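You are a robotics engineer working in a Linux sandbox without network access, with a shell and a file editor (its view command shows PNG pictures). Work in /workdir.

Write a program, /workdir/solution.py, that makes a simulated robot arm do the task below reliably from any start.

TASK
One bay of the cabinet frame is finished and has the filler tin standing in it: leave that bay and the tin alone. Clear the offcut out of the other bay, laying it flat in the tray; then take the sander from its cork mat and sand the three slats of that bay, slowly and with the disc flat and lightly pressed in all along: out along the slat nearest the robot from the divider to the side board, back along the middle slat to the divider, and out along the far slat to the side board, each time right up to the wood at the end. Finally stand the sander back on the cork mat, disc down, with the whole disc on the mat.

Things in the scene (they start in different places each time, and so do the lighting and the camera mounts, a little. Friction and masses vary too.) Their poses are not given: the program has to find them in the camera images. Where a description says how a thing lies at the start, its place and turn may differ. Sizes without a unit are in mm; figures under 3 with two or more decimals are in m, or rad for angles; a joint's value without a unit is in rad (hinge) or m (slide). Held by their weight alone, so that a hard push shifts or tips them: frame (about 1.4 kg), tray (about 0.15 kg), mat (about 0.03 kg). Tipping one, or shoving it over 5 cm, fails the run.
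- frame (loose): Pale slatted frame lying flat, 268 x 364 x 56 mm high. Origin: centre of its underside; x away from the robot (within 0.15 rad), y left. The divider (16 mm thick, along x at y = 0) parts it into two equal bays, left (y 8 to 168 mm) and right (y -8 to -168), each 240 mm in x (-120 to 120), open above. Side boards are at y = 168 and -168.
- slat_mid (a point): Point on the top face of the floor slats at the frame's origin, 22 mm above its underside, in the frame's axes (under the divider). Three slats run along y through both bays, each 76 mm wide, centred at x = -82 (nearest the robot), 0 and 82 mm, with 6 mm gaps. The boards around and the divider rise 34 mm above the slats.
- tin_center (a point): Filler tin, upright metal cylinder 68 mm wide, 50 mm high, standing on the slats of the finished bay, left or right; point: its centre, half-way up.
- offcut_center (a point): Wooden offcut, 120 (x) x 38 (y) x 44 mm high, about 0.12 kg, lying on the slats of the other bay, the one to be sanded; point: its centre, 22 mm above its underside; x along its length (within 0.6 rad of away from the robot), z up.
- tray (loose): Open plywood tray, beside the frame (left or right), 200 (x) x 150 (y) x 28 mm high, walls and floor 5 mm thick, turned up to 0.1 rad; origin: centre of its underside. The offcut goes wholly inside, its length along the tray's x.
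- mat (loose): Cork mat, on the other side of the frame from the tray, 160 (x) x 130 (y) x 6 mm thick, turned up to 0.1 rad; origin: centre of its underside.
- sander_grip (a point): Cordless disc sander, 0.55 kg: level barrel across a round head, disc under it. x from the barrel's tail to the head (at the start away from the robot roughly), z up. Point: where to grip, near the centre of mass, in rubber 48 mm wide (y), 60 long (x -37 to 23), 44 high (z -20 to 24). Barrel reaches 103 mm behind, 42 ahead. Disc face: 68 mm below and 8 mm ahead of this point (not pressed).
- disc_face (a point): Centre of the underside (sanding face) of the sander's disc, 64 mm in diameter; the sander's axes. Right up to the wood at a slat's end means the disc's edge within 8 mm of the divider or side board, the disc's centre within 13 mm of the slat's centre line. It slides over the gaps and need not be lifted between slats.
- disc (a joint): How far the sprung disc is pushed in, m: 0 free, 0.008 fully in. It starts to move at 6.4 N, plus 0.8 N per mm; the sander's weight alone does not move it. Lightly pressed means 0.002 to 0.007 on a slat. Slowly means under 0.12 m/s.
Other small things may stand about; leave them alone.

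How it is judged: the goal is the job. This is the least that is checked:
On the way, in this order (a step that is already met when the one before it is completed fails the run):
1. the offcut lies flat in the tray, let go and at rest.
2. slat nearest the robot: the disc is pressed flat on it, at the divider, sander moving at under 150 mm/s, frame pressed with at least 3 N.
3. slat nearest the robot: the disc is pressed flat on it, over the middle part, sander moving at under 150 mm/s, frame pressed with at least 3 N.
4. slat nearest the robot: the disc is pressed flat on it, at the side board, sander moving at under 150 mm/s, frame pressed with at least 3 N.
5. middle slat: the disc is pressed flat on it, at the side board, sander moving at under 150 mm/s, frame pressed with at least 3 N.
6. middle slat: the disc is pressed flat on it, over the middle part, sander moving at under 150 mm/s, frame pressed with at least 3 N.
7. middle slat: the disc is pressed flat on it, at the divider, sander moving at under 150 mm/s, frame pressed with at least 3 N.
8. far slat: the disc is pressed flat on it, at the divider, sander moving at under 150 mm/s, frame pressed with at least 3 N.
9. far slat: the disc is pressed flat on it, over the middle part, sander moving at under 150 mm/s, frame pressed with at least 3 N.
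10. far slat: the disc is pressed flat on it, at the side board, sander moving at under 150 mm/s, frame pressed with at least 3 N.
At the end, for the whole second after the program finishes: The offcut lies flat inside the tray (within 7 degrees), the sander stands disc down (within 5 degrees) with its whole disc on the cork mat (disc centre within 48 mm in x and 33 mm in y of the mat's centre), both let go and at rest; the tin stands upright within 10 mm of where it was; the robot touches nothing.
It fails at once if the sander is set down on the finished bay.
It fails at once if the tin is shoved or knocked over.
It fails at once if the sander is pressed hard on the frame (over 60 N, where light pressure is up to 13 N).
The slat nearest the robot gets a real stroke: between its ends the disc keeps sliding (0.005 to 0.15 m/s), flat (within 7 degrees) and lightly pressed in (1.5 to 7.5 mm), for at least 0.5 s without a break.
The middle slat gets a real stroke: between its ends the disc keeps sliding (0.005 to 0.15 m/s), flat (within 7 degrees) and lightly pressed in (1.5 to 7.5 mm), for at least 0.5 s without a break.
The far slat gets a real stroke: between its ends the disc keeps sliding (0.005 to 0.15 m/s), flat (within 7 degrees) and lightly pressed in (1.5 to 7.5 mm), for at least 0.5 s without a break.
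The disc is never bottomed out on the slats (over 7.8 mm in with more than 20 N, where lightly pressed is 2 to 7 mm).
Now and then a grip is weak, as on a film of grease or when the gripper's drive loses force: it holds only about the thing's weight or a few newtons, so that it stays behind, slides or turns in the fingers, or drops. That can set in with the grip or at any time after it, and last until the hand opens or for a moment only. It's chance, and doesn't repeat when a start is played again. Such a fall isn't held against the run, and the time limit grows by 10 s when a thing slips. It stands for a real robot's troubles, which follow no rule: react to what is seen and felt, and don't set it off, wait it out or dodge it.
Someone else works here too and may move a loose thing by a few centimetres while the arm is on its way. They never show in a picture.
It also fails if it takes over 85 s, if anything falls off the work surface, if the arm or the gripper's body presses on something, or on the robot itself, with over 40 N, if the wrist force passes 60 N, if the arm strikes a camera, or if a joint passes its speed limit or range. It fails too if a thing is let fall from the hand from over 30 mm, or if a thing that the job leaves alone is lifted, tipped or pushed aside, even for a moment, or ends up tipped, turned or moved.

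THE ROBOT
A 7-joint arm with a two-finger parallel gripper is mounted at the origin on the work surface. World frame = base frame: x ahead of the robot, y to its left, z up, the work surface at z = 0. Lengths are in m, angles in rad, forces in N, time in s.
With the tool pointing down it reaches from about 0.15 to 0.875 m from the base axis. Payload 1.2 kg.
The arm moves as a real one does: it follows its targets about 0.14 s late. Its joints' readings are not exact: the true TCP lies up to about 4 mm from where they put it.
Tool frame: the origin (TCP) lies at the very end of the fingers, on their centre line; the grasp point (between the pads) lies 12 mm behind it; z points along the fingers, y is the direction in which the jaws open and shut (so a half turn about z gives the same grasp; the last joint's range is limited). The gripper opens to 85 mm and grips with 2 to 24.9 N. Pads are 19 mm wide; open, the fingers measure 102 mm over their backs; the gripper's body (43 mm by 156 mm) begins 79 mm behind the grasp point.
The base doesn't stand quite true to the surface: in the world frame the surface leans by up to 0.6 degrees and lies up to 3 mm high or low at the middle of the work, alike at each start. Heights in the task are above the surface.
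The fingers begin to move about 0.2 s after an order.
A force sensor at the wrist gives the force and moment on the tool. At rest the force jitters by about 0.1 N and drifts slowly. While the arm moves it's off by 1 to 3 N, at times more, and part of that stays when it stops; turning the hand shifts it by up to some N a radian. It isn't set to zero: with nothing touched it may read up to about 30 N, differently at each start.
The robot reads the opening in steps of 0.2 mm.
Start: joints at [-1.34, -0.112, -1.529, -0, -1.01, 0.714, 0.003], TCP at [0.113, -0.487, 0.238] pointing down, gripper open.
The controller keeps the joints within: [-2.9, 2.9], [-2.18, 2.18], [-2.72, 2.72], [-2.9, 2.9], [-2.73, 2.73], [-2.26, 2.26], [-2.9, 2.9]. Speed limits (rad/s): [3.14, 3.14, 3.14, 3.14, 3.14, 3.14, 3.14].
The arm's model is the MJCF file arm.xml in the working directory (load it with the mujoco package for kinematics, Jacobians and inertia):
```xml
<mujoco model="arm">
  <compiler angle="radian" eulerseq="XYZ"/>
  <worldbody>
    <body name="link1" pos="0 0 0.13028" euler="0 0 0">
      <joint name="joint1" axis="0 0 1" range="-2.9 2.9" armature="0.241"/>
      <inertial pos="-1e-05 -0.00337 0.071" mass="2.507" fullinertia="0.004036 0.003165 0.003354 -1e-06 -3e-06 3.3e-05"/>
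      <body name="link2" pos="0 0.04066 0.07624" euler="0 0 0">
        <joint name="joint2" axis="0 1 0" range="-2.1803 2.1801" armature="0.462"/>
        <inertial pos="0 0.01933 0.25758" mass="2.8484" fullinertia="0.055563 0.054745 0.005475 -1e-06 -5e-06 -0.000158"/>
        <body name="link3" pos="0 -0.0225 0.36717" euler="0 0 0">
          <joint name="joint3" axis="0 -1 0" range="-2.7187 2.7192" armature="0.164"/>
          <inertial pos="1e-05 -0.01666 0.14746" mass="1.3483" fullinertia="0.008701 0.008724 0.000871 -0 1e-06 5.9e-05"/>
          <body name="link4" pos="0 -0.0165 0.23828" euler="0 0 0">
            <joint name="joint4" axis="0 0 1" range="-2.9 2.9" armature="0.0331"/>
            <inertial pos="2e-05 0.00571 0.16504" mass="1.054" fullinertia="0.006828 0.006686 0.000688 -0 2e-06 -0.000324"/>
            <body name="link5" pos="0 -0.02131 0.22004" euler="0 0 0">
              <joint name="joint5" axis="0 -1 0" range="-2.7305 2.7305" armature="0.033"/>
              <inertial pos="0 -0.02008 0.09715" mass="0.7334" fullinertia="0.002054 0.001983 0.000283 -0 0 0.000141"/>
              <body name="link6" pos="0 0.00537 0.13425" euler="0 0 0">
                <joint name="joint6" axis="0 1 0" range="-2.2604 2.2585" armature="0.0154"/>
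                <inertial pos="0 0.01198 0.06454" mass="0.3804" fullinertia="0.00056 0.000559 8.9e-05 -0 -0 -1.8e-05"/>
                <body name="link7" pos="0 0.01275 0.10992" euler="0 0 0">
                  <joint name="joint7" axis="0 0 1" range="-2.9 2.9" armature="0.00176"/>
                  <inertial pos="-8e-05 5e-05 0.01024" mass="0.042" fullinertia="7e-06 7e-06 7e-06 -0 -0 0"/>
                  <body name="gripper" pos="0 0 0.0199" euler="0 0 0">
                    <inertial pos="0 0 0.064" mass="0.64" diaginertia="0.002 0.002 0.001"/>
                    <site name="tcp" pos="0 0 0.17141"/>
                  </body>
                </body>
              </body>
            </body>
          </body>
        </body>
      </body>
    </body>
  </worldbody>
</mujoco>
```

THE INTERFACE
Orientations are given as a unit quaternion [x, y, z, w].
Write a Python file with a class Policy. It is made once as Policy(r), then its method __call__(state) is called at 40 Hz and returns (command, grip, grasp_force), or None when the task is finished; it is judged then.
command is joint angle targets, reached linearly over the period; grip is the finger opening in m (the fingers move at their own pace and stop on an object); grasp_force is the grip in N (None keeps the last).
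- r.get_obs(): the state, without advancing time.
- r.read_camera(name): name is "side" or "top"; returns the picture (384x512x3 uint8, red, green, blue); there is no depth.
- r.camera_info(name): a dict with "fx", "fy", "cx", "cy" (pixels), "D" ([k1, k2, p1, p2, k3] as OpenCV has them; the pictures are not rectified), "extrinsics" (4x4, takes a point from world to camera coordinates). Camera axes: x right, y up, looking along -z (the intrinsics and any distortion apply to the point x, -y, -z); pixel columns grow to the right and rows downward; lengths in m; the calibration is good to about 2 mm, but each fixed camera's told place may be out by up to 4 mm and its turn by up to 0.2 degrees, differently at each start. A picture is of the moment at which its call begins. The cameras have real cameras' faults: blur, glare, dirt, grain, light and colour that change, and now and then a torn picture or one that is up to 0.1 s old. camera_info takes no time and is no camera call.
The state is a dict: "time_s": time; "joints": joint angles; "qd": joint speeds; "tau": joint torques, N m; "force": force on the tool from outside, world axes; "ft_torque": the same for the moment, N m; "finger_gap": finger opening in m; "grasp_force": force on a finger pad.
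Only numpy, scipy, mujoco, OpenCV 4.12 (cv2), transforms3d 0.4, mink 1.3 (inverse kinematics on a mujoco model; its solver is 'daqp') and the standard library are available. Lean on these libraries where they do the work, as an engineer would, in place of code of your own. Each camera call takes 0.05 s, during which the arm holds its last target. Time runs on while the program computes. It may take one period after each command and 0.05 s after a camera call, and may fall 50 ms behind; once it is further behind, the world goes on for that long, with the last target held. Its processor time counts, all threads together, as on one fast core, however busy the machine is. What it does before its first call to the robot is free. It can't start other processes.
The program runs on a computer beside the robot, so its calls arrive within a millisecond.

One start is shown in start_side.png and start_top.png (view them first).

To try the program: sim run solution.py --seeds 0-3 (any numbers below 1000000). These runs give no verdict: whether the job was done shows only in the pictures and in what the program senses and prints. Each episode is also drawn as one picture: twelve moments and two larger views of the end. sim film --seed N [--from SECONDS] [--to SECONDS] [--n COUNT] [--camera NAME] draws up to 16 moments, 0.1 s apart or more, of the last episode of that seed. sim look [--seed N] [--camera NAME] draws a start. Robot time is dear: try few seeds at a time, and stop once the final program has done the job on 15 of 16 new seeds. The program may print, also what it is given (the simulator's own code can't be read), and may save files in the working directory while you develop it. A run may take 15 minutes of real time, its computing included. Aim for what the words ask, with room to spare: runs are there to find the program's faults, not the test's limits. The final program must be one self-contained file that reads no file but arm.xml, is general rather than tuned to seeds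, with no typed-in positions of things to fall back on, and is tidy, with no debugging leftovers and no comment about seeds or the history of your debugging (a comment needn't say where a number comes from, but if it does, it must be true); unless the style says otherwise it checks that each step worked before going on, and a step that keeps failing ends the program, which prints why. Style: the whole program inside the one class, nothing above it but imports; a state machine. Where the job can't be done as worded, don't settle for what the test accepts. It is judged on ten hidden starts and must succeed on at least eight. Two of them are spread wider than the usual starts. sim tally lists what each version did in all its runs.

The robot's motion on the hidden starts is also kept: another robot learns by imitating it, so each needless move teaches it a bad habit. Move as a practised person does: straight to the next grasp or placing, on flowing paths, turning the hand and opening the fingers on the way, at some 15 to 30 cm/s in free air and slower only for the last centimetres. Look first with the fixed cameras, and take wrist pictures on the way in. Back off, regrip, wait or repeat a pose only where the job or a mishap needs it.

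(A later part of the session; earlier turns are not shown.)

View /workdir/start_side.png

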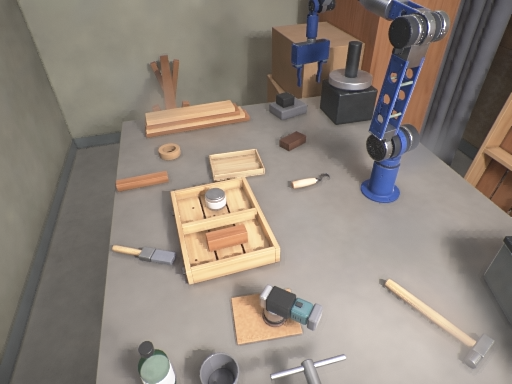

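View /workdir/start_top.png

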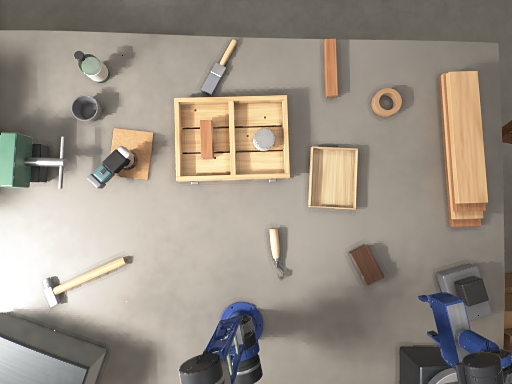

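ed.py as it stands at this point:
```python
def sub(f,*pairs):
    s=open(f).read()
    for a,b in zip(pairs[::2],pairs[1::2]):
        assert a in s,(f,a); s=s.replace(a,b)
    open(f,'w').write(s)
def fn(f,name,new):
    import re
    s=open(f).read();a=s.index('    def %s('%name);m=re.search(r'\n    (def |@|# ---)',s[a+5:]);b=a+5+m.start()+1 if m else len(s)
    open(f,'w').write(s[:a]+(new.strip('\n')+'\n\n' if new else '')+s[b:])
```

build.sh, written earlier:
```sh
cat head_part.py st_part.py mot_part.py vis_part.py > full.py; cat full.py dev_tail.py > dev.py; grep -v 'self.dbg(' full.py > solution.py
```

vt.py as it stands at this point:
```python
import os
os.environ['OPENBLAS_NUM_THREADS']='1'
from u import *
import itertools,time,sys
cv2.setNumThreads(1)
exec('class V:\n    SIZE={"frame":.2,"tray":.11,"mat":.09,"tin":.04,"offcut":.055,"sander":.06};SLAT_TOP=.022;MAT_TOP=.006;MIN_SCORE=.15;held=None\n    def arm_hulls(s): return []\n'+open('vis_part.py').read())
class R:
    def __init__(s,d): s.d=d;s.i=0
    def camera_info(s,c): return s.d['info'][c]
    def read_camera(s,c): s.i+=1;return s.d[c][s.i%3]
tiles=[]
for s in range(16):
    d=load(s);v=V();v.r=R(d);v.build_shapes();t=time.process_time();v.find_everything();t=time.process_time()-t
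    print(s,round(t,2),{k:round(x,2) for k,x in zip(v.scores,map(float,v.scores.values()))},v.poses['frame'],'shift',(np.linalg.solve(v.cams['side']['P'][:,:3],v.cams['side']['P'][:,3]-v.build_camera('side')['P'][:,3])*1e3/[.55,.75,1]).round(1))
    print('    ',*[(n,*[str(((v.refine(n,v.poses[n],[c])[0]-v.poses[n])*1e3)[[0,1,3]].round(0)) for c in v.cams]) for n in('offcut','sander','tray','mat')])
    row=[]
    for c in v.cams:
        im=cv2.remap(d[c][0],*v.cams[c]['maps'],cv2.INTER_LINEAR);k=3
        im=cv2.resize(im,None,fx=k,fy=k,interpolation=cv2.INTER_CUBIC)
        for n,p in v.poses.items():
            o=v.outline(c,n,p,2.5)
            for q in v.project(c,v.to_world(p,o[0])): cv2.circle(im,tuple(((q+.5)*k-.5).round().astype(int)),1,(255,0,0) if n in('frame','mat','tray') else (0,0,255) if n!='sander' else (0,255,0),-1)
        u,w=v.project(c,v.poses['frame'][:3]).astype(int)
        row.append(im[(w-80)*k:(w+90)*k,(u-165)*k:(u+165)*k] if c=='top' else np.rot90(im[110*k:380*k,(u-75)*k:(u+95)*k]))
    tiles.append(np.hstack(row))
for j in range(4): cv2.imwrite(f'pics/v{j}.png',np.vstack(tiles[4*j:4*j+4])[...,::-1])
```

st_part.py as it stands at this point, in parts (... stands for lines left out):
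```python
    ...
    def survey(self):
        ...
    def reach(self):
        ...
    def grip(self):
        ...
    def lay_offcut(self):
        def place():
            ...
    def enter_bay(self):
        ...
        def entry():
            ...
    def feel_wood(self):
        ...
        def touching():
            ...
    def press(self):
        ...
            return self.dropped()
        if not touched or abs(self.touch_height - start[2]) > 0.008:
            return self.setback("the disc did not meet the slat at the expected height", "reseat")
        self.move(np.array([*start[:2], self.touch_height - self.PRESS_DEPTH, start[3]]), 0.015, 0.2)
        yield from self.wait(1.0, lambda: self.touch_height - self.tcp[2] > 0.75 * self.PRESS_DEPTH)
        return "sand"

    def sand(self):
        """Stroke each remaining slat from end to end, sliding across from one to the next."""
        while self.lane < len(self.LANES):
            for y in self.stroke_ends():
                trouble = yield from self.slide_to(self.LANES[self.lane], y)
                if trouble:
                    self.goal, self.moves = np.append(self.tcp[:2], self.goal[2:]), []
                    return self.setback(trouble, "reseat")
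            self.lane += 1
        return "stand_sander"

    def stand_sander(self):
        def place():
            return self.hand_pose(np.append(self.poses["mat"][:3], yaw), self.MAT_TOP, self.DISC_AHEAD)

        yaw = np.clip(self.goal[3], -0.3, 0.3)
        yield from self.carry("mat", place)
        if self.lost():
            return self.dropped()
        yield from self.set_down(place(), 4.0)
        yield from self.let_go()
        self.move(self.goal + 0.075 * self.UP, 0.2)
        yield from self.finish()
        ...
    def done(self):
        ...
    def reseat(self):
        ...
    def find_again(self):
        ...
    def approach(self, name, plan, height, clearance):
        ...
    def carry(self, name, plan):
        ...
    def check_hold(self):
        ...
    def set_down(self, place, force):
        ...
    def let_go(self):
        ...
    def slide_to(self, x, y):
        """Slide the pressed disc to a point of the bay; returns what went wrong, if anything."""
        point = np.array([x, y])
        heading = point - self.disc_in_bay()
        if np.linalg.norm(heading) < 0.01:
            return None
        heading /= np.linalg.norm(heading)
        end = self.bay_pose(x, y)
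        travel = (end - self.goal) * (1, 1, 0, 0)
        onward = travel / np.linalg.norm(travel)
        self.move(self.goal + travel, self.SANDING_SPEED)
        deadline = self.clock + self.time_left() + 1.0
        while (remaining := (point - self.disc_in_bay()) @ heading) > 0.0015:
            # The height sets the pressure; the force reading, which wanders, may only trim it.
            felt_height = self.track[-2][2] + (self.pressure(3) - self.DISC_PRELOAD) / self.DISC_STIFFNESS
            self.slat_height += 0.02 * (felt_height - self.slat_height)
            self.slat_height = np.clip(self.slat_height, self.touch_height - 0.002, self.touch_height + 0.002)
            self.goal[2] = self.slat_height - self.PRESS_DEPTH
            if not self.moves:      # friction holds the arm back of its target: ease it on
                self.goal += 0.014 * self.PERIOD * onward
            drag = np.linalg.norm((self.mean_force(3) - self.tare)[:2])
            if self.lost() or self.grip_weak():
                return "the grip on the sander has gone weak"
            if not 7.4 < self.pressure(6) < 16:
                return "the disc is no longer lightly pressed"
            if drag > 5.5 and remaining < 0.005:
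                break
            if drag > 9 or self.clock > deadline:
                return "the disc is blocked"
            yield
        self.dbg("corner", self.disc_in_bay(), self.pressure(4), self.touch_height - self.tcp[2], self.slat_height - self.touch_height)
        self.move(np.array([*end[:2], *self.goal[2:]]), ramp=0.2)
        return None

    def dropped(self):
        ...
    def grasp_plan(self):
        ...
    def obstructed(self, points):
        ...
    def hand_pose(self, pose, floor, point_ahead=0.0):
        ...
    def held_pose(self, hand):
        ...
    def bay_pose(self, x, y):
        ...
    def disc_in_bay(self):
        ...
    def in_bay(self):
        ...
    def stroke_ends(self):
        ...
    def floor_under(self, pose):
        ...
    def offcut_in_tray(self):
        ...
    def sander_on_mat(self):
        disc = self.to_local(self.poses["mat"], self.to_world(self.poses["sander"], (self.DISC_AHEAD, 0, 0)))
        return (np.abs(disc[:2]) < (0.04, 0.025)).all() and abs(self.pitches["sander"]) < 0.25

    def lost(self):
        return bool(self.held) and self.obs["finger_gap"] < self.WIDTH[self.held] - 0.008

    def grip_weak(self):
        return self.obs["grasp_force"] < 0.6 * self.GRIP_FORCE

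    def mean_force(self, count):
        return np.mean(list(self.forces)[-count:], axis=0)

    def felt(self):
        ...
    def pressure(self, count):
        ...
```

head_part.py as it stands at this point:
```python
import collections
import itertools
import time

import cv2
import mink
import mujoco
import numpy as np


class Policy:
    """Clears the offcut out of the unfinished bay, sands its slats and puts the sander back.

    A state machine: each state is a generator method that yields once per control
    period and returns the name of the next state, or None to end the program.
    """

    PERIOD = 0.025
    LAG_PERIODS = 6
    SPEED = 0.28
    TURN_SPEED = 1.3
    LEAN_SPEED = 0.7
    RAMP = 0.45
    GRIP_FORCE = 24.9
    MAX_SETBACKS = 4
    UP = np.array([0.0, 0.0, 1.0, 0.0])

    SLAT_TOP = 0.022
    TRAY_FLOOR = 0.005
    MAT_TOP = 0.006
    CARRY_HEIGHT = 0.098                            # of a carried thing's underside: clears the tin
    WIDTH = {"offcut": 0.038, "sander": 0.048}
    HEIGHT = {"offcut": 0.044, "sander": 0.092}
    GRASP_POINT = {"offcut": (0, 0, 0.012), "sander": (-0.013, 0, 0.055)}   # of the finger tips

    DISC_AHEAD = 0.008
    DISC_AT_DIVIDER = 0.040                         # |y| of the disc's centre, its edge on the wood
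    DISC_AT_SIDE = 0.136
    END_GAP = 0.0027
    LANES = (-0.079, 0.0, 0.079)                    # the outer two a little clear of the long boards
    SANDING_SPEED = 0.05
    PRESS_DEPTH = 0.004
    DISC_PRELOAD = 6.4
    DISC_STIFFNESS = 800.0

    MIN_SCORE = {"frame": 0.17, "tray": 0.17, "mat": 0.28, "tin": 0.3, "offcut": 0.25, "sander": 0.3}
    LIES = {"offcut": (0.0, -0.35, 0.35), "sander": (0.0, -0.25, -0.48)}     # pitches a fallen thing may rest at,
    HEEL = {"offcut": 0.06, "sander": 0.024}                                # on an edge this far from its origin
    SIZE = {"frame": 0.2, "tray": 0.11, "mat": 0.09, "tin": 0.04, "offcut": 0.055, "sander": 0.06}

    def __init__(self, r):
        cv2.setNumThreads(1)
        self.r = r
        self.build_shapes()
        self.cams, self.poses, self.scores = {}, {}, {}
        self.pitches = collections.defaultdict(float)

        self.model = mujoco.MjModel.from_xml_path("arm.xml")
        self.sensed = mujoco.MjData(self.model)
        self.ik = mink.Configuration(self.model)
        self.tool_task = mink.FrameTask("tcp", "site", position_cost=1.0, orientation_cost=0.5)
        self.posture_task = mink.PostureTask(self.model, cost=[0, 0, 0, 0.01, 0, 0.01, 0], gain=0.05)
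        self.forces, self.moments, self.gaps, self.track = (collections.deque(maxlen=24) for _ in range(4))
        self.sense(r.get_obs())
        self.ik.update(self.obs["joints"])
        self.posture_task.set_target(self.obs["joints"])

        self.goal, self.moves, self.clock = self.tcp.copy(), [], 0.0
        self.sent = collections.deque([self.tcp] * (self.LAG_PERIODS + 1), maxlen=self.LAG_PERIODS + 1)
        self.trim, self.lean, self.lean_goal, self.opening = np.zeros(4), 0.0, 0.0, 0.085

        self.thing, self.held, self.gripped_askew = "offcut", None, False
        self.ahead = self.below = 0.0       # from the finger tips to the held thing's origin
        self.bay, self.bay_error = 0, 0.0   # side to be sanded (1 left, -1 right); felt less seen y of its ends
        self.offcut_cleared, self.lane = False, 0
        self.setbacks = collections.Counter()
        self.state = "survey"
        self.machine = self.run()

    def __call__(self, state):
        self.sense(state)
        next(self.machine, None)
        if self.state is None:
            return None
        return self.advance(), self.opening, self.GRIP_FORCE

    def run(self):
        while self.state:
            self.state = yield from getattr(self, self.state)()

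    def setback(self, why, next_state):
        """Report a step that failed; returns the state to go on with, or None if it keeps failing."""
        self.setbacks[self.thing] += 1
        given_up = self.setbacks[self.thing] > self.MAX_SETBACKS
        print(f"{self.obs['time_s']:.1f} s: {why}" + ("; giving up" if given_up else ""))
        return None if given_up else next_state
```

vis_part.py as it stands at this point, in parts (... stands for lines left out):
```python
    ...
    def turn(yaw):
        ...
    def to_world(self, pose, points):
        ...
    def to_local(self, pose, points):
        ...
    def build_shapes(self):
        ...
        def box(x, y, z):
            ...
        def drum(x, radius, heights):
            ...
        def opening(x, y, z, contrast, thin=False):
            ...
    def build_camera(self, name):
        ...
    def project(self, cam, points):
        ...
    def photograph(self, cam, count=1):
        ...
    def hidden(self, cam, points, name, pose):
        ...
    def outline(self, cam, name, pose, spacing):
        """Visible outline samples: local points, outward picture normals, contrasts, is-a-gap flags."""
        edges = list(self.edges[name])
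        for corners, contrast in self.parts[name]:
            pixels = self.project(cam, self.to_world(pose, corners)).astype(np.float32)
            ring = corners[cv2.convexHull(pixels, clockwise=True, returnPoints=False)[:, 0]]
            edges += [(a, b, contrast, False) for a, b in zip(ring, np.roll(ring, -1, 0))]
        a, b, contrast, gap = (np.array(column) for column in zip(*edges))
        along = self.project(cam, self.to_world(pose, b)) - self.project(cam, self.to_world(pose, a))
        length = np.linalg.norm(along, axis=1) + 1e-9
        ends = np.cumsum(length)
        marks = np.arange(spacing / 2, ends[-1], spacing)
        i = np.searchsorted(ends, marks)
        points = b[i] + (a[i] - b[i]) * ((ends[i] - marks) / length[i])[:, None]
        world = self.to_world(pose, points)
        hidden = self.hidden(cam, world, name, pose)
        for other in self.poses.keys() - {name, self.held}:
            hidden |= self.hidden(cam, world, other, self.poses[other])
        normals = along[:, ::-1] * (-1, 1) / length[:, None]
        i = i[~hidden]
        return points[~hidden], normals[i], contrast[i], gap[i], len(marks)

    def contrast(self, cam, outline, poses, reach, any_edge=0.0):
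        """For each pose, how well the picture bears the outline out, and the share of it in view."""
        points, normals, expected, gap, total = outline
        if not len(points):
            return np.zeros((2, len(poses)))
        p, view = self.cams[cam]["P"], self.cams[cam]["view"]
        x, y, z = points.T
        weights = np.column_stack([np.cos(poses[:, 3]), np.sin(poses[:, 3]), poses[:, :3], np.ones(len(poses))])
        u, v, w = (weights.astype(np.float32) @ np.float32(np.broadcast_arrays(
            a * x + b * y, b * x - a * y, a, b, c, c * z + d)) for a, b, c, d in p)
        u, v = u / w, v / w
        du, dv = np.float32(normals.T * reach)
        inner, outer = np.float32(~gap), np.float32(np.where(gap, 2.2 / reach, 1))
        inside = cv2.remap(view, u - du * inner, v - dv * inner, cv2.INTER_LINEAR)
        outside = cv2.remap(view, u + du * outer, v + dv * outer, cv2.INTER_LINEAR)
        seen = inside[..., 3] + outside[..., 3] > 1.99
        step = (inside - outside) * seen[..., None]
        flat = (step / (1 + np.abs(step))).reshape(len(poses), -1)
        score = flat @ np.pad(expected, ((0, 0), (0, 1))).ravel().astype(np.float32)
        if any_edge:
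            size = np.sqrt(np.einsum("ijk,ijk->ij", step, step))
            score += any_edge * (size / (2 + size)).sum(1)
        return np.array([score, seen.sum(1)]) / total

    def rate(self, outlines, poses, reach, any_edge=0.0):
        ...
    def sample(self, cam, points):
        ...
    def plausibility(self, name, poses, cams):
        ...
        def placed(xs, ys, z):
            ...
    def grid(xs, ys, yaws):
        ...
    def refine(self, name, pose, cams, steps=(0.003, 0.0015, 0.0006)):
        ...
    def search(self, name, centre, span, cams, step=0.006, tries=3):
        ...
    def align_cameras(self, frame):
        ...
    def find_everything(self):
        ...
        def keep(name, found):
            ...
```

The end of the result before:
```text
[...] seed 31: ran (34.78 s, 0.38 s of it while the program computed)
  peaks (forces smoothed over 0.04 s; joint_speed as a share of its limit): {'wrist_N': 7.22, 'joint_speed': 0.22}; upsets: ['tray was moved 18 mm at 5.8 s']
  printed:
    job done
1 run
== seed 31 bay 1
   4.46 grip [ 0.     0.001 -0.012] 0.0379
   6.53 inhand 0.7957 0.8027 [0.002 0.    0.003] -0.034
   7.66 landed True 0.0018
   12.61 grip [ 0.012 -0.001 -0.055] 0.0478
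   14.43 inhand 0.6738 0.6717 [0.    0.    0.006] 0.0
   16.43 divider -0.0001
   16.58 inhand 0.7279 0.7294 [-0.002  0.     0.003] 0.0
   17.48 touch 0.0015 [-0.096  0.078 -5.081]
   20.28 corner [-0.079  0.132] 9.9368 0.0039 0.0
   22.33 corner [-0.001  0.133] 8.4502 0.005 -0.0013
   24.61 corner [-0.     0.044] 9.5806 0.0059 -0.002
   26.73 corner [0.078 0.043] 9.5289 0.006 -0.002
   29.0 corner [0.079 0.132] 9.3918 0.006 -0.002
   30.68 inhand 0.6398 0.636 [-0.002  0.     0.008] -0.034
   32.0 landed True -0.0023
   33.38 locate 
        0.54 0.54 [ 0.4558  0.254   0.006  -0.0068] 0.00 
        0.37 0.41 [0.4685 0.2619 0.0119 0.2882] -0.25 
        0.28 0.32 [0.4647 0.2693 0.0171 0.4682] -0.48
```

```bash
cd /workdir; python - <<'E'
from ed import *
H,S,M,V='head_part.py','st_part.py','mot_part.py','vis_part.py'
fn(S,'sand','''
    def sand(self):
        """Stroke each remaining slat from end to end, sliding across from one to the next."""
        while self.lane < len(self.LANES):
            self.pressures = []
            for y in self.stroke_ends():
                trouble = yield from self.slide_to(self.LANES[self.lane], y)
                if not trouble and self.hand_has_sunk():
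                    yield from self.glance("side")
                    if (yield from self.fit_in_hand()):
                        trouble = "the sander has shifted in the fingers"
                if trouble:
                    self.goal, self.moves = np.append(self.tcp[:2], self.goal[2:]), []
                    return self.setback(trouble, "reseat")
            self.lane += 1
            print(f"slat {self.lane} sanded at {min(self.pressures):.1f} to {max(self.pressures):.1f} N")
        return "stand_sander"
''')
sub(S,'''            if not 7.4 < self.pressure(6) < 16:
''','''            self.pressures.append(self.pressure(6))
            if not (8.2 if self.hand_has_sunk() else 7.4) < self.pressures[-1] < 16:
''','''    def grip_weak(''','''    def hand_has_sunk(self):
        """Whether the hand has had to go lower to keep up the pressure, as when the sander slips."""
        return self.touch_height - self.slat_height > 0.0013

    def grip_weak(''')
sub(H,'''        self.setbacks =''','''        self.empty_force = self.tare = np.zeros(3)      # force readings: hand empty; sander hanging free
        self.touch_height = self.slat_height = 0.0      # hand heights with the disc just touching: felt; tracked
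        self.pressures = []
        self.setbacks =''','''    CARRY_HEIGHT = 0.098                            #''','''    CARRY_HEIGHT = 0.098            #''','0.040                         #','0.040         #','0.079)                    #','0.079)    #','    SIZE = {','    # Rough radius of each thing: turns an angle into a distance along its outline.\n    SIZE = {')
sub(V,'is-a-gap flags','thin-line flags','contrast, gap =','contrast, thin =','gap[i]','thin[i]','expected, gap, total','expected, thin, total','~gap','~thin','where(gap,','where(thin,')
E
sh build.sh; cat solution.py; awk 'length>120' solution.py; wc solution.py
```

```bash
cd /workdir; sim run solution.py --seeds 100-107
```

```text
import collections
import itertools
import time

import cv2
import mink
import mujoco
import numpy as np


class Policy:
    """Clears the offcut out of the unfinished bay, sands its slats and puts the sander back.

    A state machine: each state is a generator method that yields once per control
    period and returns the name of the next state, or None to end the program.
    """

    PERIOD = 0.025
    LAG_PERIODS = 6
    SPEED = 0.28
    TURN_SPEED = 1.3
    LEAN_SPEED = 0.7
    RAMP = 0.45
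    GRIP_FORCE = 24.9
    MAX_SETBACKS = 4
    UP = np.array([0.0, 0.0, 1.0, 0.0])

    SLAT_TOP = 0.022
    TRAY_FLOOR = 0.005
    MAT_TOP = 0.006
    CARRY_HEIGHT = 0.098            # of a carried thing's underside: clears the tin
    WIDTH = {"offcut": 0.038, "sander": 0.048}
    HEIGHT = {"offcut": 0.044, "sander": 0.092}
    GRASP_POINT = {"offcut": (0, 0, 0.012), "sander": (-0.013, 0, 0.055)}   # of the finger tips

    DISC_AHEAD = 0.008
    DISC_AT_DIVIDER = 0.040         # |y| of the disc's centre, its edge on the wood
    DISC_AT_SIDE = 0.136
    END_GAP = 0.0027
    LANES = (-0.079, 0.0, 0.079)    # the outer two a little clear of the long boards
    SANDING_SPEED = 0.05
    PRESS_DEPTH = 0.004
    DISC_PRELOAD = 6.4
    DISC_STIFFNESS = 800.0

    MIN_SCORE = {"frame": 0.17, "tray": 0.17, "mat": 0.28, "tin": 0.3, "offcut": 0.25, "sander": 0.3}
    LIES = {"offcut": (0.0, -0.35, 0.35), "sander": (0.0, -0.25, -0.48)}     # pitches a fallen thing may rest at,
    HEEL = {"offcut": 0.06, "sander": 0.024}                                # on an edge this far from its origin
    # Rough radius of each thing: turns an angle into a distance along its outline.
    SIZE = {"frame": 0.2, "tray": 0.11, "mat": 0.09, "tin": 0.04, "offcut": 0.055, "sander": 0.06}

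    def __init__(self, r):
        cv2.setNumThreads(1)
        self.r = r
        self.build_shapes()
        self.cams, self.poses, self.scores = {}, {}, {}
        self.pitches = collections.defaultdict(float)

        self.model = mujoco.MjModel.from_xml_path("arm.xml")
        self.sensed = mujoco.MjData(self.model)
        self.ik = mink.Configuration(self.model)
        self.tool_task = mink.FrameTask("tcp", "site", position_cost=1.0, orientation_cost=0.5)
        self.posture_task = mink.PostureTask(self.model, cost=[0, 0, 0, 0.01, 0, 0.01, 0], gain=0.05)
        self.forces, self.moments, self.gaps, self.track = (collections.deque(maxlen=24) for _ in range(4))
        self.sense(r.get_obs())
        self.ik.update(self.obs["joints"])
        self.posture_task.set_target(self.obs["joints"])

        self.goal, self.moves, self.clock = self.tcp.copy(), [], 0.0
        self.sent = collections.deque([self.tcp] * (self.LAG_PERIODS + 1), maxlen=self.LAG_PERIODS + 1)
        self.trim, self.lean, self.lean_goal, self.opening = np.zeros(4), 0.0, 0.0, 0.085

        self.thing, self.held, self.gripped_askew = "offcut", None, False
        self.ahead = self.below = 0.0       # from the finger tips to the held thing's origin
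        self.bay, self.bay_error = 0, 0.0   # side to be sanded (1 left, -1 right); felt less seen y of its ends
        self.offcut_cleared, self.lane = False, 0
        self.empty_force = self.tare = np.zeros(3)      # force readings: hand empty; sander hanging free
        self.touch_height = self.slat_height = 0.0      # hand heights with the disc just touching: felt; tracked
        self.pressures = []
        self.setbacks = collections.Counter()
        self.state = "survey"
        self.machine = self.run()

    def __call__(self, state):
        self.sense(state)
        next(self.machine, None)
        if self.state is None:
            return None
        return self.advance(), self.opening, self.GRIP_FORCE

    def run(self):
        while self.state:
            self.state = yield from getattr(self, self.state)()

    def setback(self, why, next_state):
        """Report a step that failed; returns the state to go on with, or None if it keeps failing."""
        self.setbacks[self.thing] += 1
        given_up = self.setbacks[self.thing] > self.MAX_SETBACKS
        print(f"{self.obs['time_s']:.1f} s: {why}" + ("; giving up" if given_up else ""))
        return None if given_up else next_state

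    # ------------------------------------------------------------------ states

    def survey(self):
        missing = self.find_everything()
        yield
        return self.setback(f"cannot find the {', '.join(missing)}", "survey") if missing else "reach"

    def reach(self):
        name = self.thing
        height = max(self.poses[name][2] + self.HEIGHT[name] + 0.05, 0.116)
        if not self.grasp_plan()[1]:
            return self.setback(f"there is no room for the fingers beside the {name}", "find_again")
        self.opening, self.lean_goal = self.grasp_plan()[1], self.pitches[name]
        yield from self.approach(name, lambda: self.grasp_plan()[0], height, 0.0)
        self.opening = self.grasp_plan()[1] or self.opening
        if name == "sander" and not self.offcut_cleared:
            yield from self.follow("tray")
            yield from self.follow("offcut")
            self.offcut_cleared = self.offcut_in_tray()
            if not self.offcut_cleared:
                self.thing = "offcut"
                return self.setback("the offcut is not lying in the tray", "find_again")
        if (yield from self.finish(lambda: self.felt()[2] > 6)):
            self.halt()
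            if self.tcp[2] > self.grasp_plan()[0][2] + 0.003:
                return self.setback(f"the fingers met something on the way down to the {name}", "find_again")
        return "grip"

    def grip(self):
        name = self.thing
        self.opening = 0.0
        yield from self.wait(0.2)
        self.empty_force = self.mean_force(4)
        yield from self.wait(0.15)
        yield from self.wait(1.0, lambda: self.gaps[-3] - self.gaps[-1] < 0.0005)
        if not -0.004 < self.obs["finger_gap"] - self.WIDTH[name] < 0.011:
            return self.setback(f"the fingers did not close on the {name}", "find_again")
        if self.grip_weak():
            yield from self.let_go()
            return self.setback(f"the grip on the {name} is weak", "grip")
        in_hand = self.to_local(self.tcp, self.poses[name][:3]) @ self.tip(self.pitches[name])
        self.held, self.ahead, self.below = name, in_hand[0], -in_hand[2]
        self.gripped_askew = bool(self.pitches[name])
        self.lean_goal = self.pitches[name] = 0.0
        if name == "offcut":
            return "lay_offcut"
        return "enter_bay" if self.lane < len(self.LANES) else "stand_sander"

    def lay_offcut(self):
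        def place():
            return self.hand_pose(self.poses["tray"], self.TRAY_FLOOR)

        yield from self.carry("tray", place)
        if self.lost():
            return self.dropped()
        landed = yield from self.set_down(place(), 2.5)
        if not landed and not self.lost():
            yield from self.glance("top", "side")
            if (yield from self.follow("tray")):
                return self.setback("the tray was moved at the last moment", "lay_offcut")
        yield from self.let_go()
        if not landed:
            return self.setback("the offcut did not come down on the tray's floor", "find_again")
        self.thing = "sander"
        return "reach"

    def enter_bay(self):
        """Bring the disc down to just above the slat, near the end where the next stroke starts."""
        def entry():
            start, end = self.stroke_ends()
            return self.bay_pose(0.95 * self.LANES[self.lane], start + 0.012 * np.sign(end - start))

        if self.in_bay():
            self.move(self.goal + 0.014 * self.UP, 0.06, 0.3)
        elif (yield from self.carry("frame", entry)):
            return self.setback("the sander has shifted in the fingers", "reseat")
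        self.move(entry() + 0.011 * self.UP, 0.08)
        bumped = yield from self.finish(lambda: self.felt()[2] > 4.5 or self.lost())
        if self.lost():
            return self.dropped()
        if bumped:
            self.halt()
            return self.setback("the disc touched down early", "reseat")
        return "reseat" if self.gripped_askew else "feel_wood"

    def feel_wood(self):
        """The cameras cannot place the slats' ends closely enough, so touch the wood where the stroke starts.
        The frame slides at a few newtons; the wrist's moment shows a far lighter touch than its force."""
        start, end = self.stroke_ends()
        direction = np.sign(end - start)
        axis, away = self.turn(self.poses["frame"][3]).T[:2] * self.bay * direction
        speed, under_way = 0.015, self.clock + 0.45

        def touching():
            moments = np.array(self.moments) @ axis
            push = moments[-2:].min() - np.median(moments[:16])
            stalled = (self.track[-3] - self.tcp)[:3] @ away < 0.9 * speed * self.PERIOD
            return self.lost() or push > 0.35 or (push > 0.07 and stalled and self.clock > under_way)

        self.move(self.goal - 0.03 * np.append(away, 0), speed, 0.2)
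        touched = yield from self.finish(touching)
        self.goal, self.moves = np.append(self.tcp[:2] + 0.001 * away[:2], self.goal[2:]), []
        error = self.disc_in_bay()[1] - (start - direction * self.END_GAP)
        if self.lost():
            return self.dropped()
        if not touched or abs(error) > 0.012:
            return self.setback("the wood at the slat's end is not where it was seen", "reseat")
        self.bay_error += error
        return "press"

    def press(self):
        """Lower the disc on to the start of the stroke, noting the height at which it meets the slat."""
        start = self.bay_pose(self.LANES[self.lane], self.stroke_ends()[0])
        self.tare = np.median(self.forces, axis=0)
        self.move(start + 0.007 * self.UP, 0.03, 0.2)
        self.move(start - 0.014 * self.UP, 0.012, 0.2)
        yield from self.glance("side")
        if (yield from self.check_hold()):
            self.stop()
            return self.setback("the sander has shifted in the fingers", "reseat")
        touched = yield from self.finish(lambda: self.pressure(2) > 4.5 or self.lost())
        self.stop()
        self.touch_height = self.slat_height = self.tcp[2]
        if self.lost():
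            return self.dropped()
        if not touched or abs(self.touch_height - start[2]) > 0.008:
            return self.setback("the disc did not meet the slat at the expected height", "reseat")
        self.move(np.array([*start[:2], self.touch_height - self.PRESS_DEPTH, start[3]]), 0.015, 0.2)
        yield from self.wait(1.0, lambda: self.touch_height - self.tcp[2] > 0.75 * self.PRESS_DEPTH)
        return "sand"

    def sand(self):
        """Stroke each remaining slat from end to end, sliding across from one to the next."""
        while self.lane < len(self.LANES):
            self.pressures = []
            for y in self.stroke_ends():
                trouble = yield from self.slide_to(self.LANES[self.lane], y)
                if not trouble and self.hand_has_sunk():
                    yield from self.glance("side")
                    if (yield from self.fit_in_hand()):
                        trouble = "the sander has shifted in the fingers"
                if trouble:
                    self.goal, self.moves = np.append(self.tcp[:2], self.goal[2:]), []
                    return self.setback(trouble, "reseat")
            self.lane += 1
            print(f"slat {self.lane} sanded at {min(self.pressures):.1f} to {max(self.pressures):.1f} N")
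        return "stand_sander"

    def stand_sander(self):
        def place():
            return self.hand_pose(np.append(self.poses["mat"][:3], yaw), self.MAT_TOP, self.DISC_AHEAD)

        yaw = np.clip(self.goal[3], -0.3, 0.3)
        yield from self.carry("mat", place)
        if self.lost():
            return self.dropped()
        yield from self.set_down(place(), 4.0)
        yield from self.let_go()
        self.move(self.goal + 0.075 * self.UP, 0.2)
        yield from self.finish()
        if not ((yield from self.locate(0.04, 0.4)) and self.sander_on_mat()):
            return self.setback("the sander is not seen standing on the mat", "find_again")
        return "done"

    def done(self):
        print("job done")
        yield

    def reseat(self):
        """After a slip: stand the sander on its disc in the bay and take hold of it afresh."""
        if self.lost():
            return "find_again"
        if not self.lean_goal:
            yield from self.glance("side")
            yield from self.check_hold()
        standing = self.mean_force(4)[2] - self.empty_force[2] > -2.5
        on_slats = self.tcp[2] - self.below < self.SLAT_TOP + 0.015
        if not (standing and on_slats) or abs(self.lean_goal) > 0.1:
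            spot = self.bay_pose(*np.clip(self.disc_in_bay(), (-0.06, 0.065), (0.04, 0.11)))
            self.cross(spot, max(self.goal[2] + 0.015 * standing, spot[2] + 0.02))
            yield from self.set_down(spot, 4.0)
        yield from self.let_go()
        yield from self.finish()
        if not (yield from self.locate(0.03, 0.1)):
            return "find_again"
        grasp, self.opening = self.grasp_plan()
        offset = self.to_local(self.tcp, grasp[:3])
        if abs(offset[1]) > 0.014:
            return "find_again"
        self.lean_goal = self.pitches["sander"]
        self.move(np.append(self.to_world(self.tcp, offset * (1, 0, 1)), self.goal[3]), 0.06, 0.3)
        yield from self.finish()
        return "grip"

    def find_again(self):
        """After a mishap: open the hand, rise clear and find the thing wherever it now lies."""
        name = self.thing
        self.brake()
        if self.opening == 0:
            yield from self.let_go()
        self.move(np.array([*self.goal[:2], max(self.goal[2], 0.16), self.goal[3]]), 0.22)
        yield from self.finish()
        last = self.poses[name]
        found = yield from self.locate(0.13, 1.6)
        if not found or np.linalg.norm((self.poses[name] - last)[:2]) > 0.03:
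            self.poses[name] = last
            self.move(np.array([max(last[0] - 0.19, 0.22), self.goal[1], 0.2, self.goal[3]]))
            yield from self.finish()
            if not (yield from self.locate(0.17, 1.6)):
                print(f"giving up: cannot see the {name} lying so that it can be gripped")
                return None
        for other in ("frame", "tray", "mat", "tin"):
            yield from self.follow(other)
        if name == "offcut" and self.offcut_in_tray():
            self.thing, self.offcut_cleared = "sander", True
        return "done" if self.lane == len(self.LANES) and self.sander_on_mat() else "reach"

    # ------------------------------------------------------------------ steps within states

    def approach(self, name, plan, height, clearance):
        """Arc over at the height and start down to the clearance above plan(), which depends on where
< truncated lines 323-718 >
...range(count)) / count
        raw = cv2.GaussianBlur(raw, (3, 3), 0.5)
        logs = 0.8 * cv2.log(raw + 25) - 0.25 * cv2.log(290 - raw)
        mix = np.float32([[2.5, 4, 2.5, 0], [14, 0, -14, 0], [30, -30, 0, 0], [0, 0, 0, 1]])
        view = cv2.remap(cv2.transform(logs, mix), *camera["maps"], cv2.INTER_LINEAR)
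        clear = (view[..., 3] > 0.99).astype(np.uint8)
        for corners in self.arm_hulls():
            cv2.fillConvexPoly(clear, cv2.convexHull(self.project(cam, corners).astype(np.int32)), 0)
        view[..., 3] = clear
        camera["view"], camera["hand"] = view, list(self.track)[-5:]

    def hidden(self, cam, points, name, pose, pitch=0.0):
        """Which of the world points the named thing hides from the camera."""
        if not self.solids[name]:
            return np.zeros(len(points), bool)
        low, high = np.array(self.solids[name]).transpose(1, 0, 2)[:, :, None]
        start = self.to_local(pose, points) @ self.tip(pitch)
        ray = self.to_local(pose, self.cams[cam]["eye"]) @ self.tip(pitch) - start + 1e-9
        t0, t1 = (low + 0.001 - start) / ray, (high - 0.001 - start) / ray
        return (np.minimum(t0, t1).max(2).clip(0) < np.maximum(t0, t1).min(2)).any(0)

    def outline(self, cam, name, pose, spacing, pitch=0.0):
        """Visible outline samples: local points, outward picture normals, contrasts, thin-line flags."""
        edges = list(self.edges[name])
        for corners, contrast in self.parts[name]:
            corners = corners @ self.tip(pitch).T
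            pixels = self.project(cam, self.to_world(pose, corners)).astype(np.float32)
            ring = corners[cv2.convexHull(pixels, clockwise=True, returnPoints=False)[:, 0]]
            edges += [(a, b, contrast, False) for a, b in zip(ring, np.roll(ring, -1, 0))]
        a, b, contrast, thin = (np.array(column) for column in zip(*edges))
        along = self.project(cam, self.to_world(pose, b)) - self.project(cam, self.to_world(pose, a))
        length = np.linalg.norm(along, axis=1) + 1e-9
        ends = np.cumsum(length)
        marks = np.arange(spacing / 2, ends[-1], spacing)
        i = np.searchsorted(ends, marks)
        points = b[i] + (a[i] - b[i]) * ((ends[i] - marks) / length[i])[:, None]
        world = self.to_world(pose, points)
        hidden = self.hidden(cam, world, name, pose, pitch)
        for other in self.poses.keys() - {name}:
            hidden |= self.hidden(cam, world, other, self.poses[other])
        normals = along[:, ::-1] * (-1, 1) / length[:, None]
        i = i[~hidden]
        return points[~hidden], normals[i], contrast[i], thin[i], len(marks)

    def contrast(self, cam, outline, poses, reach, any_edge=0.0):
        """For each pose, how well the picture bears the outline out, and the share of it in view."""
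        points, normals, expected, thin, total = outline
        if not len(points):
            return np.zeros((2, len(poses)))
        p, view = self.cams[cam]["P"], self.cams[cam]["view"]
        x, y, z = points.T
        weights = np.column_stack([np.cos(poses[:, 3]), np.sin(poses[:, 3]), poses[:, :3], np.ones(len(poses))])
        u, v, w = (weights.astype(np.float32) @ np.float32(np.broadcast_arrays(
            a * x + b * y, b * x - a * y, a, b, c, c * z + d)) for a, b, c, d in p)
        u, v = u / w, v / w
        du, dv = np.float32(normals.T * reach)
        inner, outer = np.float32(~thin), np.float32(np.where(thin, 2.2 / reach, 1))
        inside = cv2.remap(view, u - du * inner, v - dv * inner, cv2.INTER_LINEAR)
        outside = cv2.remap(view, u + du * outer, v + dv * outer, cv2.INTER_LINEAR)
        seen = inside[..., 3] + outside[..., 3] > 1.99
        step = (inside - outside) * seen[..., None]
        flat = (step / (1 + np.abs(step))).reshape(len(poses), -1)
        score = flat @ np.pad(expected, ((0, 0), (0, 1))).ravel().astype(np.float32)
        if any_edge:
            size = np.sqrt(np.einsum("ijk,ijk->ij", step, step))
            score += any_edge * (size / (2 + size)).sum(1)
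        return np.array([score, seen.sum(1)]) / total

    def rate(self, outlines, poses, reach, any_edge=0.0, doubt=1.0):
        """Score over the cameras; doubt marks down poses of which little is in view."""
        score, seen = sum(self.contrast(cam, o, poses, reach, any_edge) for cam, o in outlines.items())
        return (1 + doubt) * score / (seen + doubt * len(outlines))

    def sample(self, cam, points):
        pixels = self.project(cam, points).astype(np.float32)
        return cv2.remap(self.cams[cam]["view"], pixels, None, cv2.INTER_LINEAR)

    def plausibility(self, name, poses, cams):
        """Tells the offcut from shadows: it is redder all over than the finished bay, and not inside a board."""
        if name != "offcut":
            return np.zeros(len(poses))

        def placed(xs, ys, z):
            x, y = self.grid(xs, ys, [0])[:, :2].T
            c, s = np.cos(poses[:, 3:]), np.sin(poses[:, 3:])
            return np.stack([c * x - s * y, s * x + c * y, np.full((len(poses), len(x)), z)], -1) + poses[:, None, :3]

        frame, bonus = self.poses["frame"], 0
        floor = self.grid(np.linspace(-0.11, 0.11, 21), -self.bay * np.linspace(0.015, 0.16, 15), [0])[:, :3]
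        floor = self.to_world(frame, floor + (0, 0, 0.045))
        top_face = placed(np.linspace(-0.052, 0.052, 9), (-0.011, 0, 0.011), 0.04)
        for cam in cams:
            usual = self.sample(cam, floor[None])[0]
            usual = usual[usual[:, 3] > 0.99, 2]
            if len(usual) > 40:
                face = self.sample(cam, top_face)
                bonus += 0.4 * (np.tanh(face[..., 2] - np.quantile(usual, 0.88)) * face[..., 3]).mean(1) / len(cams)
        x, y, z = np.abs(self.to_local(frame, placed((-0.06, 0.06), (-0.019, 0.019), 0))).T
        in_board = (z < 0.03) & (x < 0.134) & (y < 0.182) & ((x > 0.118) | (y > 0.165) | (y < 0.011))
        return bonus - 0.05 * in_board.sum(0)

    @staticmethod
    def grid(xs, ys, yaws):
        return np.stack(np.meshgrid(xs, ys, [0.0], yaws, indexing="ij"), -1).reshape(-1, 4)

    def refine(self, name, pose, cams, steps=(0.003, 0.0015, 0.0006), pitch=0.0):
        """Climb to the best pose nearby; returns it with its score."""
        size = self.SIZE[name]
        outlines = {cam: self.outline(cam, name, pose, 1 + 20 * size, pitch) for cam in cams}
        ticks = np.arange(-2, 3)
        around = self.grid(ticks, ticks, ticks / size)
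        for step in steps:
            poses = pose + step * around
            pose = poses[self.rate(outlines, poses, 0.9 + 200 * step, 0.6).argmax()]
        return pose, self.rate(outlines, pose[None], 1.6, doubt=0.15)[0]

    def search(self, name, centre, span, cams, step=0.006, tries=3, pitch=0.0):
        """Best pose within span (x, y, yaw) of centre, in centre's axes; returns it with its score."""
        size = self.SIZE[name]
        xs, ys, yaws = (np.linspace(-s, s, 2 * int(np.ceil(s / d)) + 1)
                        for s, d in zip(span, (step, step, 1.3 * step / size)))
        poses, scores = [], []
        for group in np.array_split(yaws, int(span[2] / 0.2) + 1):
            batch = self.grid(xs, ys, group + centre[3])
            batch[:, :3] = self.to_world(centre, batch[:, :3])
            middle = centre + (0, 0, 0, group.mean())
            outlines = {cam: self.outline(cam, name, middle, 75 * size, pitch) for cam in cams}
            for chunk in np.array_split(batch, len(batch) // 400 + 1):
                yield from self.breathe()
                poses.append(chunk)
                scores.append(self.rate(outlines, chunk, 0.8 + 170 * step))
        poses, scores = np.vstack(poses), np.concatenate(scores)
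        leaders = np.argsort(-scores)[:500]
        poses = poses[leaders]
        scores = scores[leaders] + self.plausibility(name, poses, cams)
        found = []
        for _ in range(tries):
            yield from self.breathe()
            best = poses[scores.argmax()]
            pose, score = self.refine(name, best, cams, (0.003,), pitch)
            found.append((pose, score + self.plausibility(name, pose[None], cams)[0]))
            scores[np.linalg.norm((poses - best) * (1, 1, 0, size), axis=1) < 2.2 * step] = -np.inf
        return self.refine(name, max(found, key=lambda f: f[1])[0], cams, (0.0015, 0.0006), pitch)

    def align_cameras(self, frame):
        """Shift the cameras so that they agree about the frame; returns the agreed pose."""
        fits = {cam: self.refine("frame", frame, [cam])[0] for cam in self.cams}
        agreed = fits["top"] + (fits["side"] - fits["top"]) * (0.45, 0.25, 0, 0.3)
        for cam, fit in fits.items():
            p = self.cams[cam]["P"]
            p[:, 3] += p[:, :3] @ (fit - agreed)[:3]
        return agreed

    def find_everything(self):
        """Locate all the things from fresh pictures; returns the names of those not found."""
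        self.cams = {cam: self.build_camera(cam) for cam in ("top", "side")}
        cams, self.poses, self.scores = list(self.cams), {}, {}
        for cam in cams:
            self.photograph(cam, 3)

        def find(name, centre, span, step=0.006, tries=3):
            return self.at_once(self.search(name, centre, span, cams, step, tries))

        def keep(name, found):
            self.poses[name], self.scores[name] = found

        frame, score = find("frame", np.array([0.53, 0, 0, 0]), (0.2, 0.26, 0.24), 0.012)
        frame = self.align_cameras(frame)
        keep("frame", (frame, score))

        bays = {s: np.append(self.to_world(frame, (0, 0.088 * s, self.SLAT_TOP)), frame[3]) for s in (1, -1)}
        tins = {s: find("tin", bay, (0.09, 0.05, 0), tries=1) for s, bay in bays.items()}
        self.bay = -max(tins, key=lambda s: tins[s][1])
        keep("tin", tins[-self.bay])
        keep("offcut", find("offcut", bays[self.bay], (0.07, 0.06, 0.9), tries=5))

        sides = {s: np.array([frame[0] - 0.03, frame[1] + 0.38 * s, 0, 0]) for s in (1, -1)}
        sanders = {s: find("sander", side + (0, 0, self.MAT_TOP, 0), (0.2, 0.14, 1.0), 0.011, 2)
                   for s, side in sides.items()}
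        side = max(sanders, key=lambda s: sanders[s][1])
        keep("sander", sanders[side])
        keep("mat", find("mat", self.poses["sander"] * (1, 1, 0, 0), (0.07, 0.06, 0.18)))
        keep("tray", find("tray", sides[-side], (0.2, 0.13, 0.18), 0.009))
        return [name for name, score in self.scores.items() if score < self.MIN_SCORE[name]]

    def glance(self, *cams):
        """Take pictures on the move. The target is held during each, so it is sent a period ahead first."""
        for cam in cams:
            self.clock += self.PERIOD
            yield
            self.photograph(cam)
            self.clock += self.PERIOD
            yield

    def follow(self, name, cams=("top", "side")):
        """Check a thing against the latest pictures; if it has been moved, update it and return True."""
        def merit(found):
            return found[1] + self.plausibility(name, found[0][None], cams)[0]

        old = self.poses[name]
        here = self.refine(name, old, cams, (0.002,), self.pitches[name])
        swing = 0.5 if name in self.WIDTH else 0.19
        best = yield from self.search(name, old, (0.056, 0.056, swing), cams, 0.008, 2, self.pitches[name])
        shift = np.linalg.norm((best[0] - old) * (1, 1, 0, self.SIZE[name]))
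        moved = shift > 0.007 and best[1] > max(self.MIN_SCORE[name], 1.15 * here[1]) and merit(best) > merit(here) + 0.08
        self.scores[name] = here[1]
        if moved:
            self.poses[name], self.scores[name] = best
        return moved

    def locate(self, radius, swing):
        """With the arm still, find the current thing near its last place, level or tipped lengthwise."""
        name, cams = self.thing, list(self.cams)
        yield from self.glance(*cams)
        fits = []
        for pitch in self.LIES[name]:
            rise = self.HEEL[name] * abs(np.sin(pitch))
            pose = np.array([*self.poses[name][:2], 0.012 + rise, self.poses[name][3]])
            pose, _ = self.at_once(self.search(name, pose, (radius, radius, swing), cams, 0.011, 3, pitch))
            pose[2] = self.floor_under(pose) + rise
            pose, score = self.at_once(self.search(name, pose, (0.02, 0.02, 0.15), cams, 0.005, 1, pitch))
            merit = score + self.plausibility(name, pose[None], cams)[0] - 0.04 * bool(pitch)
            fits.append((merit, score, pose, pitch))
        _, score, pose, pitch = max(fits, key=lambda fit: fit[0])
        if score < 1.35 * self.MIN_SCORE[name]:
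            return False
        if name == "offcut":
            pose[3] = (pose[3] + np.pi / 2) % np.pi - np.pi / 2
        self.poses[name], self.scores[name], self.pitches[name] = pose, score, pitch
        return True

    def fit_in_hand(self):
        """How the held thing has slid and pitched in the fingers, by the latest side picture.
        None unless that fits clearly better than no change, even in a picture that is a little old."""
        name = self.held
        recent = [self.held_pose(hand) for hand in self.cams["side"]["hand"]]
        pinch = np.array([-self.ahead, 0, self.below])

        def best(pose, pitch, centre, xs, zs, reach=1.3):
            slides = centre + self.grid(xs, zs, [0])[:, [0, 2, 1]]
            poses = np.tile(pose, (len(slides), 1))
            poses[:, :3] = self.to_world(pose, slides + pinch - self.tip(pitch) @ pinch)
            outlines = {"side": self.outline("side", name, poses.mean(0), 1.5, pitch)}
            scores = self.rate(outlines, poses, reach, 0.3, doubt=0.3)
            return scores.max(), slides[scores.argmax()], pitch

        fits, fine = [], np.linspace(-0.003, 0.003, 5)
        for pitch in np.sinh(np.arange(-9, 10) / 3) / 10:
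            yield from self.breathe()
            rough = best(recent[-1], pitch, 0, np.arange(-4, 5) * 0.006, np.arange(-6, 2) * 0.006, 2.0)
            fits.append(best(recent[-1], pitch, rough[1], fine, fine))
        score, slide, pitch = max(fits, key=lambda fit: fit[0])
        yield from self.breathe()
        unmoved = max(best(pose, p, 0, 1.7 * fine, np.linspace(-0.008, 0.012, 9))[0]
                      for pose in recent[::-2] for p in (-0.04, 0, 0.04))
        return (slide, pitch) if score > max(1.15 * unmoved, 0.47) else None

    def breathe(self):
        """Hand control back if this period's computing time is used up."""
        if time.process_time() - self.busy_since > 0.6 * self.PERIOD:
            yield

    @staticmethod
    def at_once(steps):
        """Run a generator to its result without letting control periods pass."""
        try:
            while True:
                next(steps)
        except StopIteration as end:
            return end.value
        moved = shift > 0.007 and best[1] > max(self.MIN_SCORE[name], 1.15 * here[1]) and merit(best) > merit(here) + 0.08
  987  5630 49757 solution.py
```

```text
seed 100: ran (36.57 s, 0.27 s of it while the program computed)
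  peaks (forces smoothed over 0.04 s; joint_speed as a share of its limit): {'wrist_N': 7.19, 'joint_speed': 0.23}
  printed:
    slat 1 sanded at 9.0 to 10.9 N
    slat 2 sanded at 8.9 to 11.4 N
    slat 3 sanded at 8.8 to 10.9 N
    job done
seed 101: ran (35.74 s, 0.29 s of it while the program computed)
  peaks (forces smoothed over 0.04 s; joint_speed as a share of its limit): {'wrist_N': 6.68, 'joint_speed': 0.29}
  printed:
    slat 1 sanded at 9.2 to 10.3 N
    slat 2 sanded at 8.9 to 10.9 N
    slat 3 sanded at 8.8 to 10.9 N
    job done
seed 102: ran (35.91 s, 0.28 s of it while the program computed)
  peaks (forces smoothed over 0.04 s; joint_speed as a share of its limit): {'wrist_N': 7.12, 'joint_speed': 0.23}; upsets: ['tray was moved 26 mm at 2.5 s']
  printed:
    slat 1 sanded at 9.1 to 10.5 N
    slat 2 sanded at 8.8 to 11.1 N
    slat 3 sanded at 8.8 to 10.2 N
    job done
seed 103: ran (34.83 s, 0.28 s of it while the program computed)
  peaks (forces smoothed over 0.04 s; joint_speed as a share of its limit): {'wrist_N': 7.67, 'joint_speed': 0.2}; upsets: ['tray was moved 18 mm at 5.7 s']
  printed:
    slat 1 sanded at 9.1 to 11.3 N
    slat 2 sanded at 9.0 to 11.4 N
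    slat 3 sanded at 8.4 to 10.6 N
    job done
seed 104: ran (37.0 s, 0.25 s of it while the program computed)
  peaks (forces smoothed over 0.04 s; joint_speed as a share of its limit): {'wrist_N': 7.25, 'joint_speed': 0.28}
  printed:
    slat 1 sanded at 8.9 to 10.9 N
    slat 2 sanded at 9.2 to 11.0 N
    slat 3 sanded at 9.3 to 10.8 N
    job done
seed 105: ran (34.94 s, 0.24 s of it while the program computed)
  peaks (forces smoothed over 0.04 s; joint_speed as a share of its limit): {'wrist_N': 6.66, 'joint_speed': 0.27}; upsets: ['tray was moved 29 mm at 5.2 s']
  printed:
    slat 1 sanded at 9.3 to 11.1 N
    slat 2 sanded at 9.0 to 11.2 N
    slat 3 sanded at 9.0 to 10.5 N
    job done
seed 106: ran (36.07 s, 0.29 s of it while the program computed)
  peaks (forces smoothed over 0.04 s; joint_speed as a share of its limit): {'wrist_N': 7.64, 'joint_speed': 0.31}
  printed:
    slat 1 sanded at 9.0 to 11.3 N
    slat 2 sanded at 9.3 to 11.5 N
    slat 3 sanded at 9.1 to 10.6 N
    job done
seed 107: ran (35.87 s, 0.24 s of it while the program computed)
  peaks (forces smoothed over 0.04 s; joint_speed as a share of its limit): {'wrist_N': 6.94, 'joint_speed': 0.24}
  printed:
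    slat 1 sanded at 8.7 to 11.1 N
    slat 2 sanded at 9.8 to 11.2 N
    slat 3 sanded at 9.9 to 11.1 N
    job done
seed 100 drawn, picture: /workdir/pics/film_56_100.png
seed 101 drawn, picture: /workdir/pics/film_56_101.png
seed 102 drawn, picture: /workdir/pics/film_56_102.png
seed 103 drawn, picture: /workdir/pics/film_56_103.png
seed 104 drawn, picture: /workdir/pics/film_56_104.png
seed 105 drawn, picture: /workdir/pics/film_56_105.png
seed 106 drawn, picture: /workdir/pics/film_56_106.png
seed 107 drawn, picture: /workdir/pics/film_56_107.png
8 run
```

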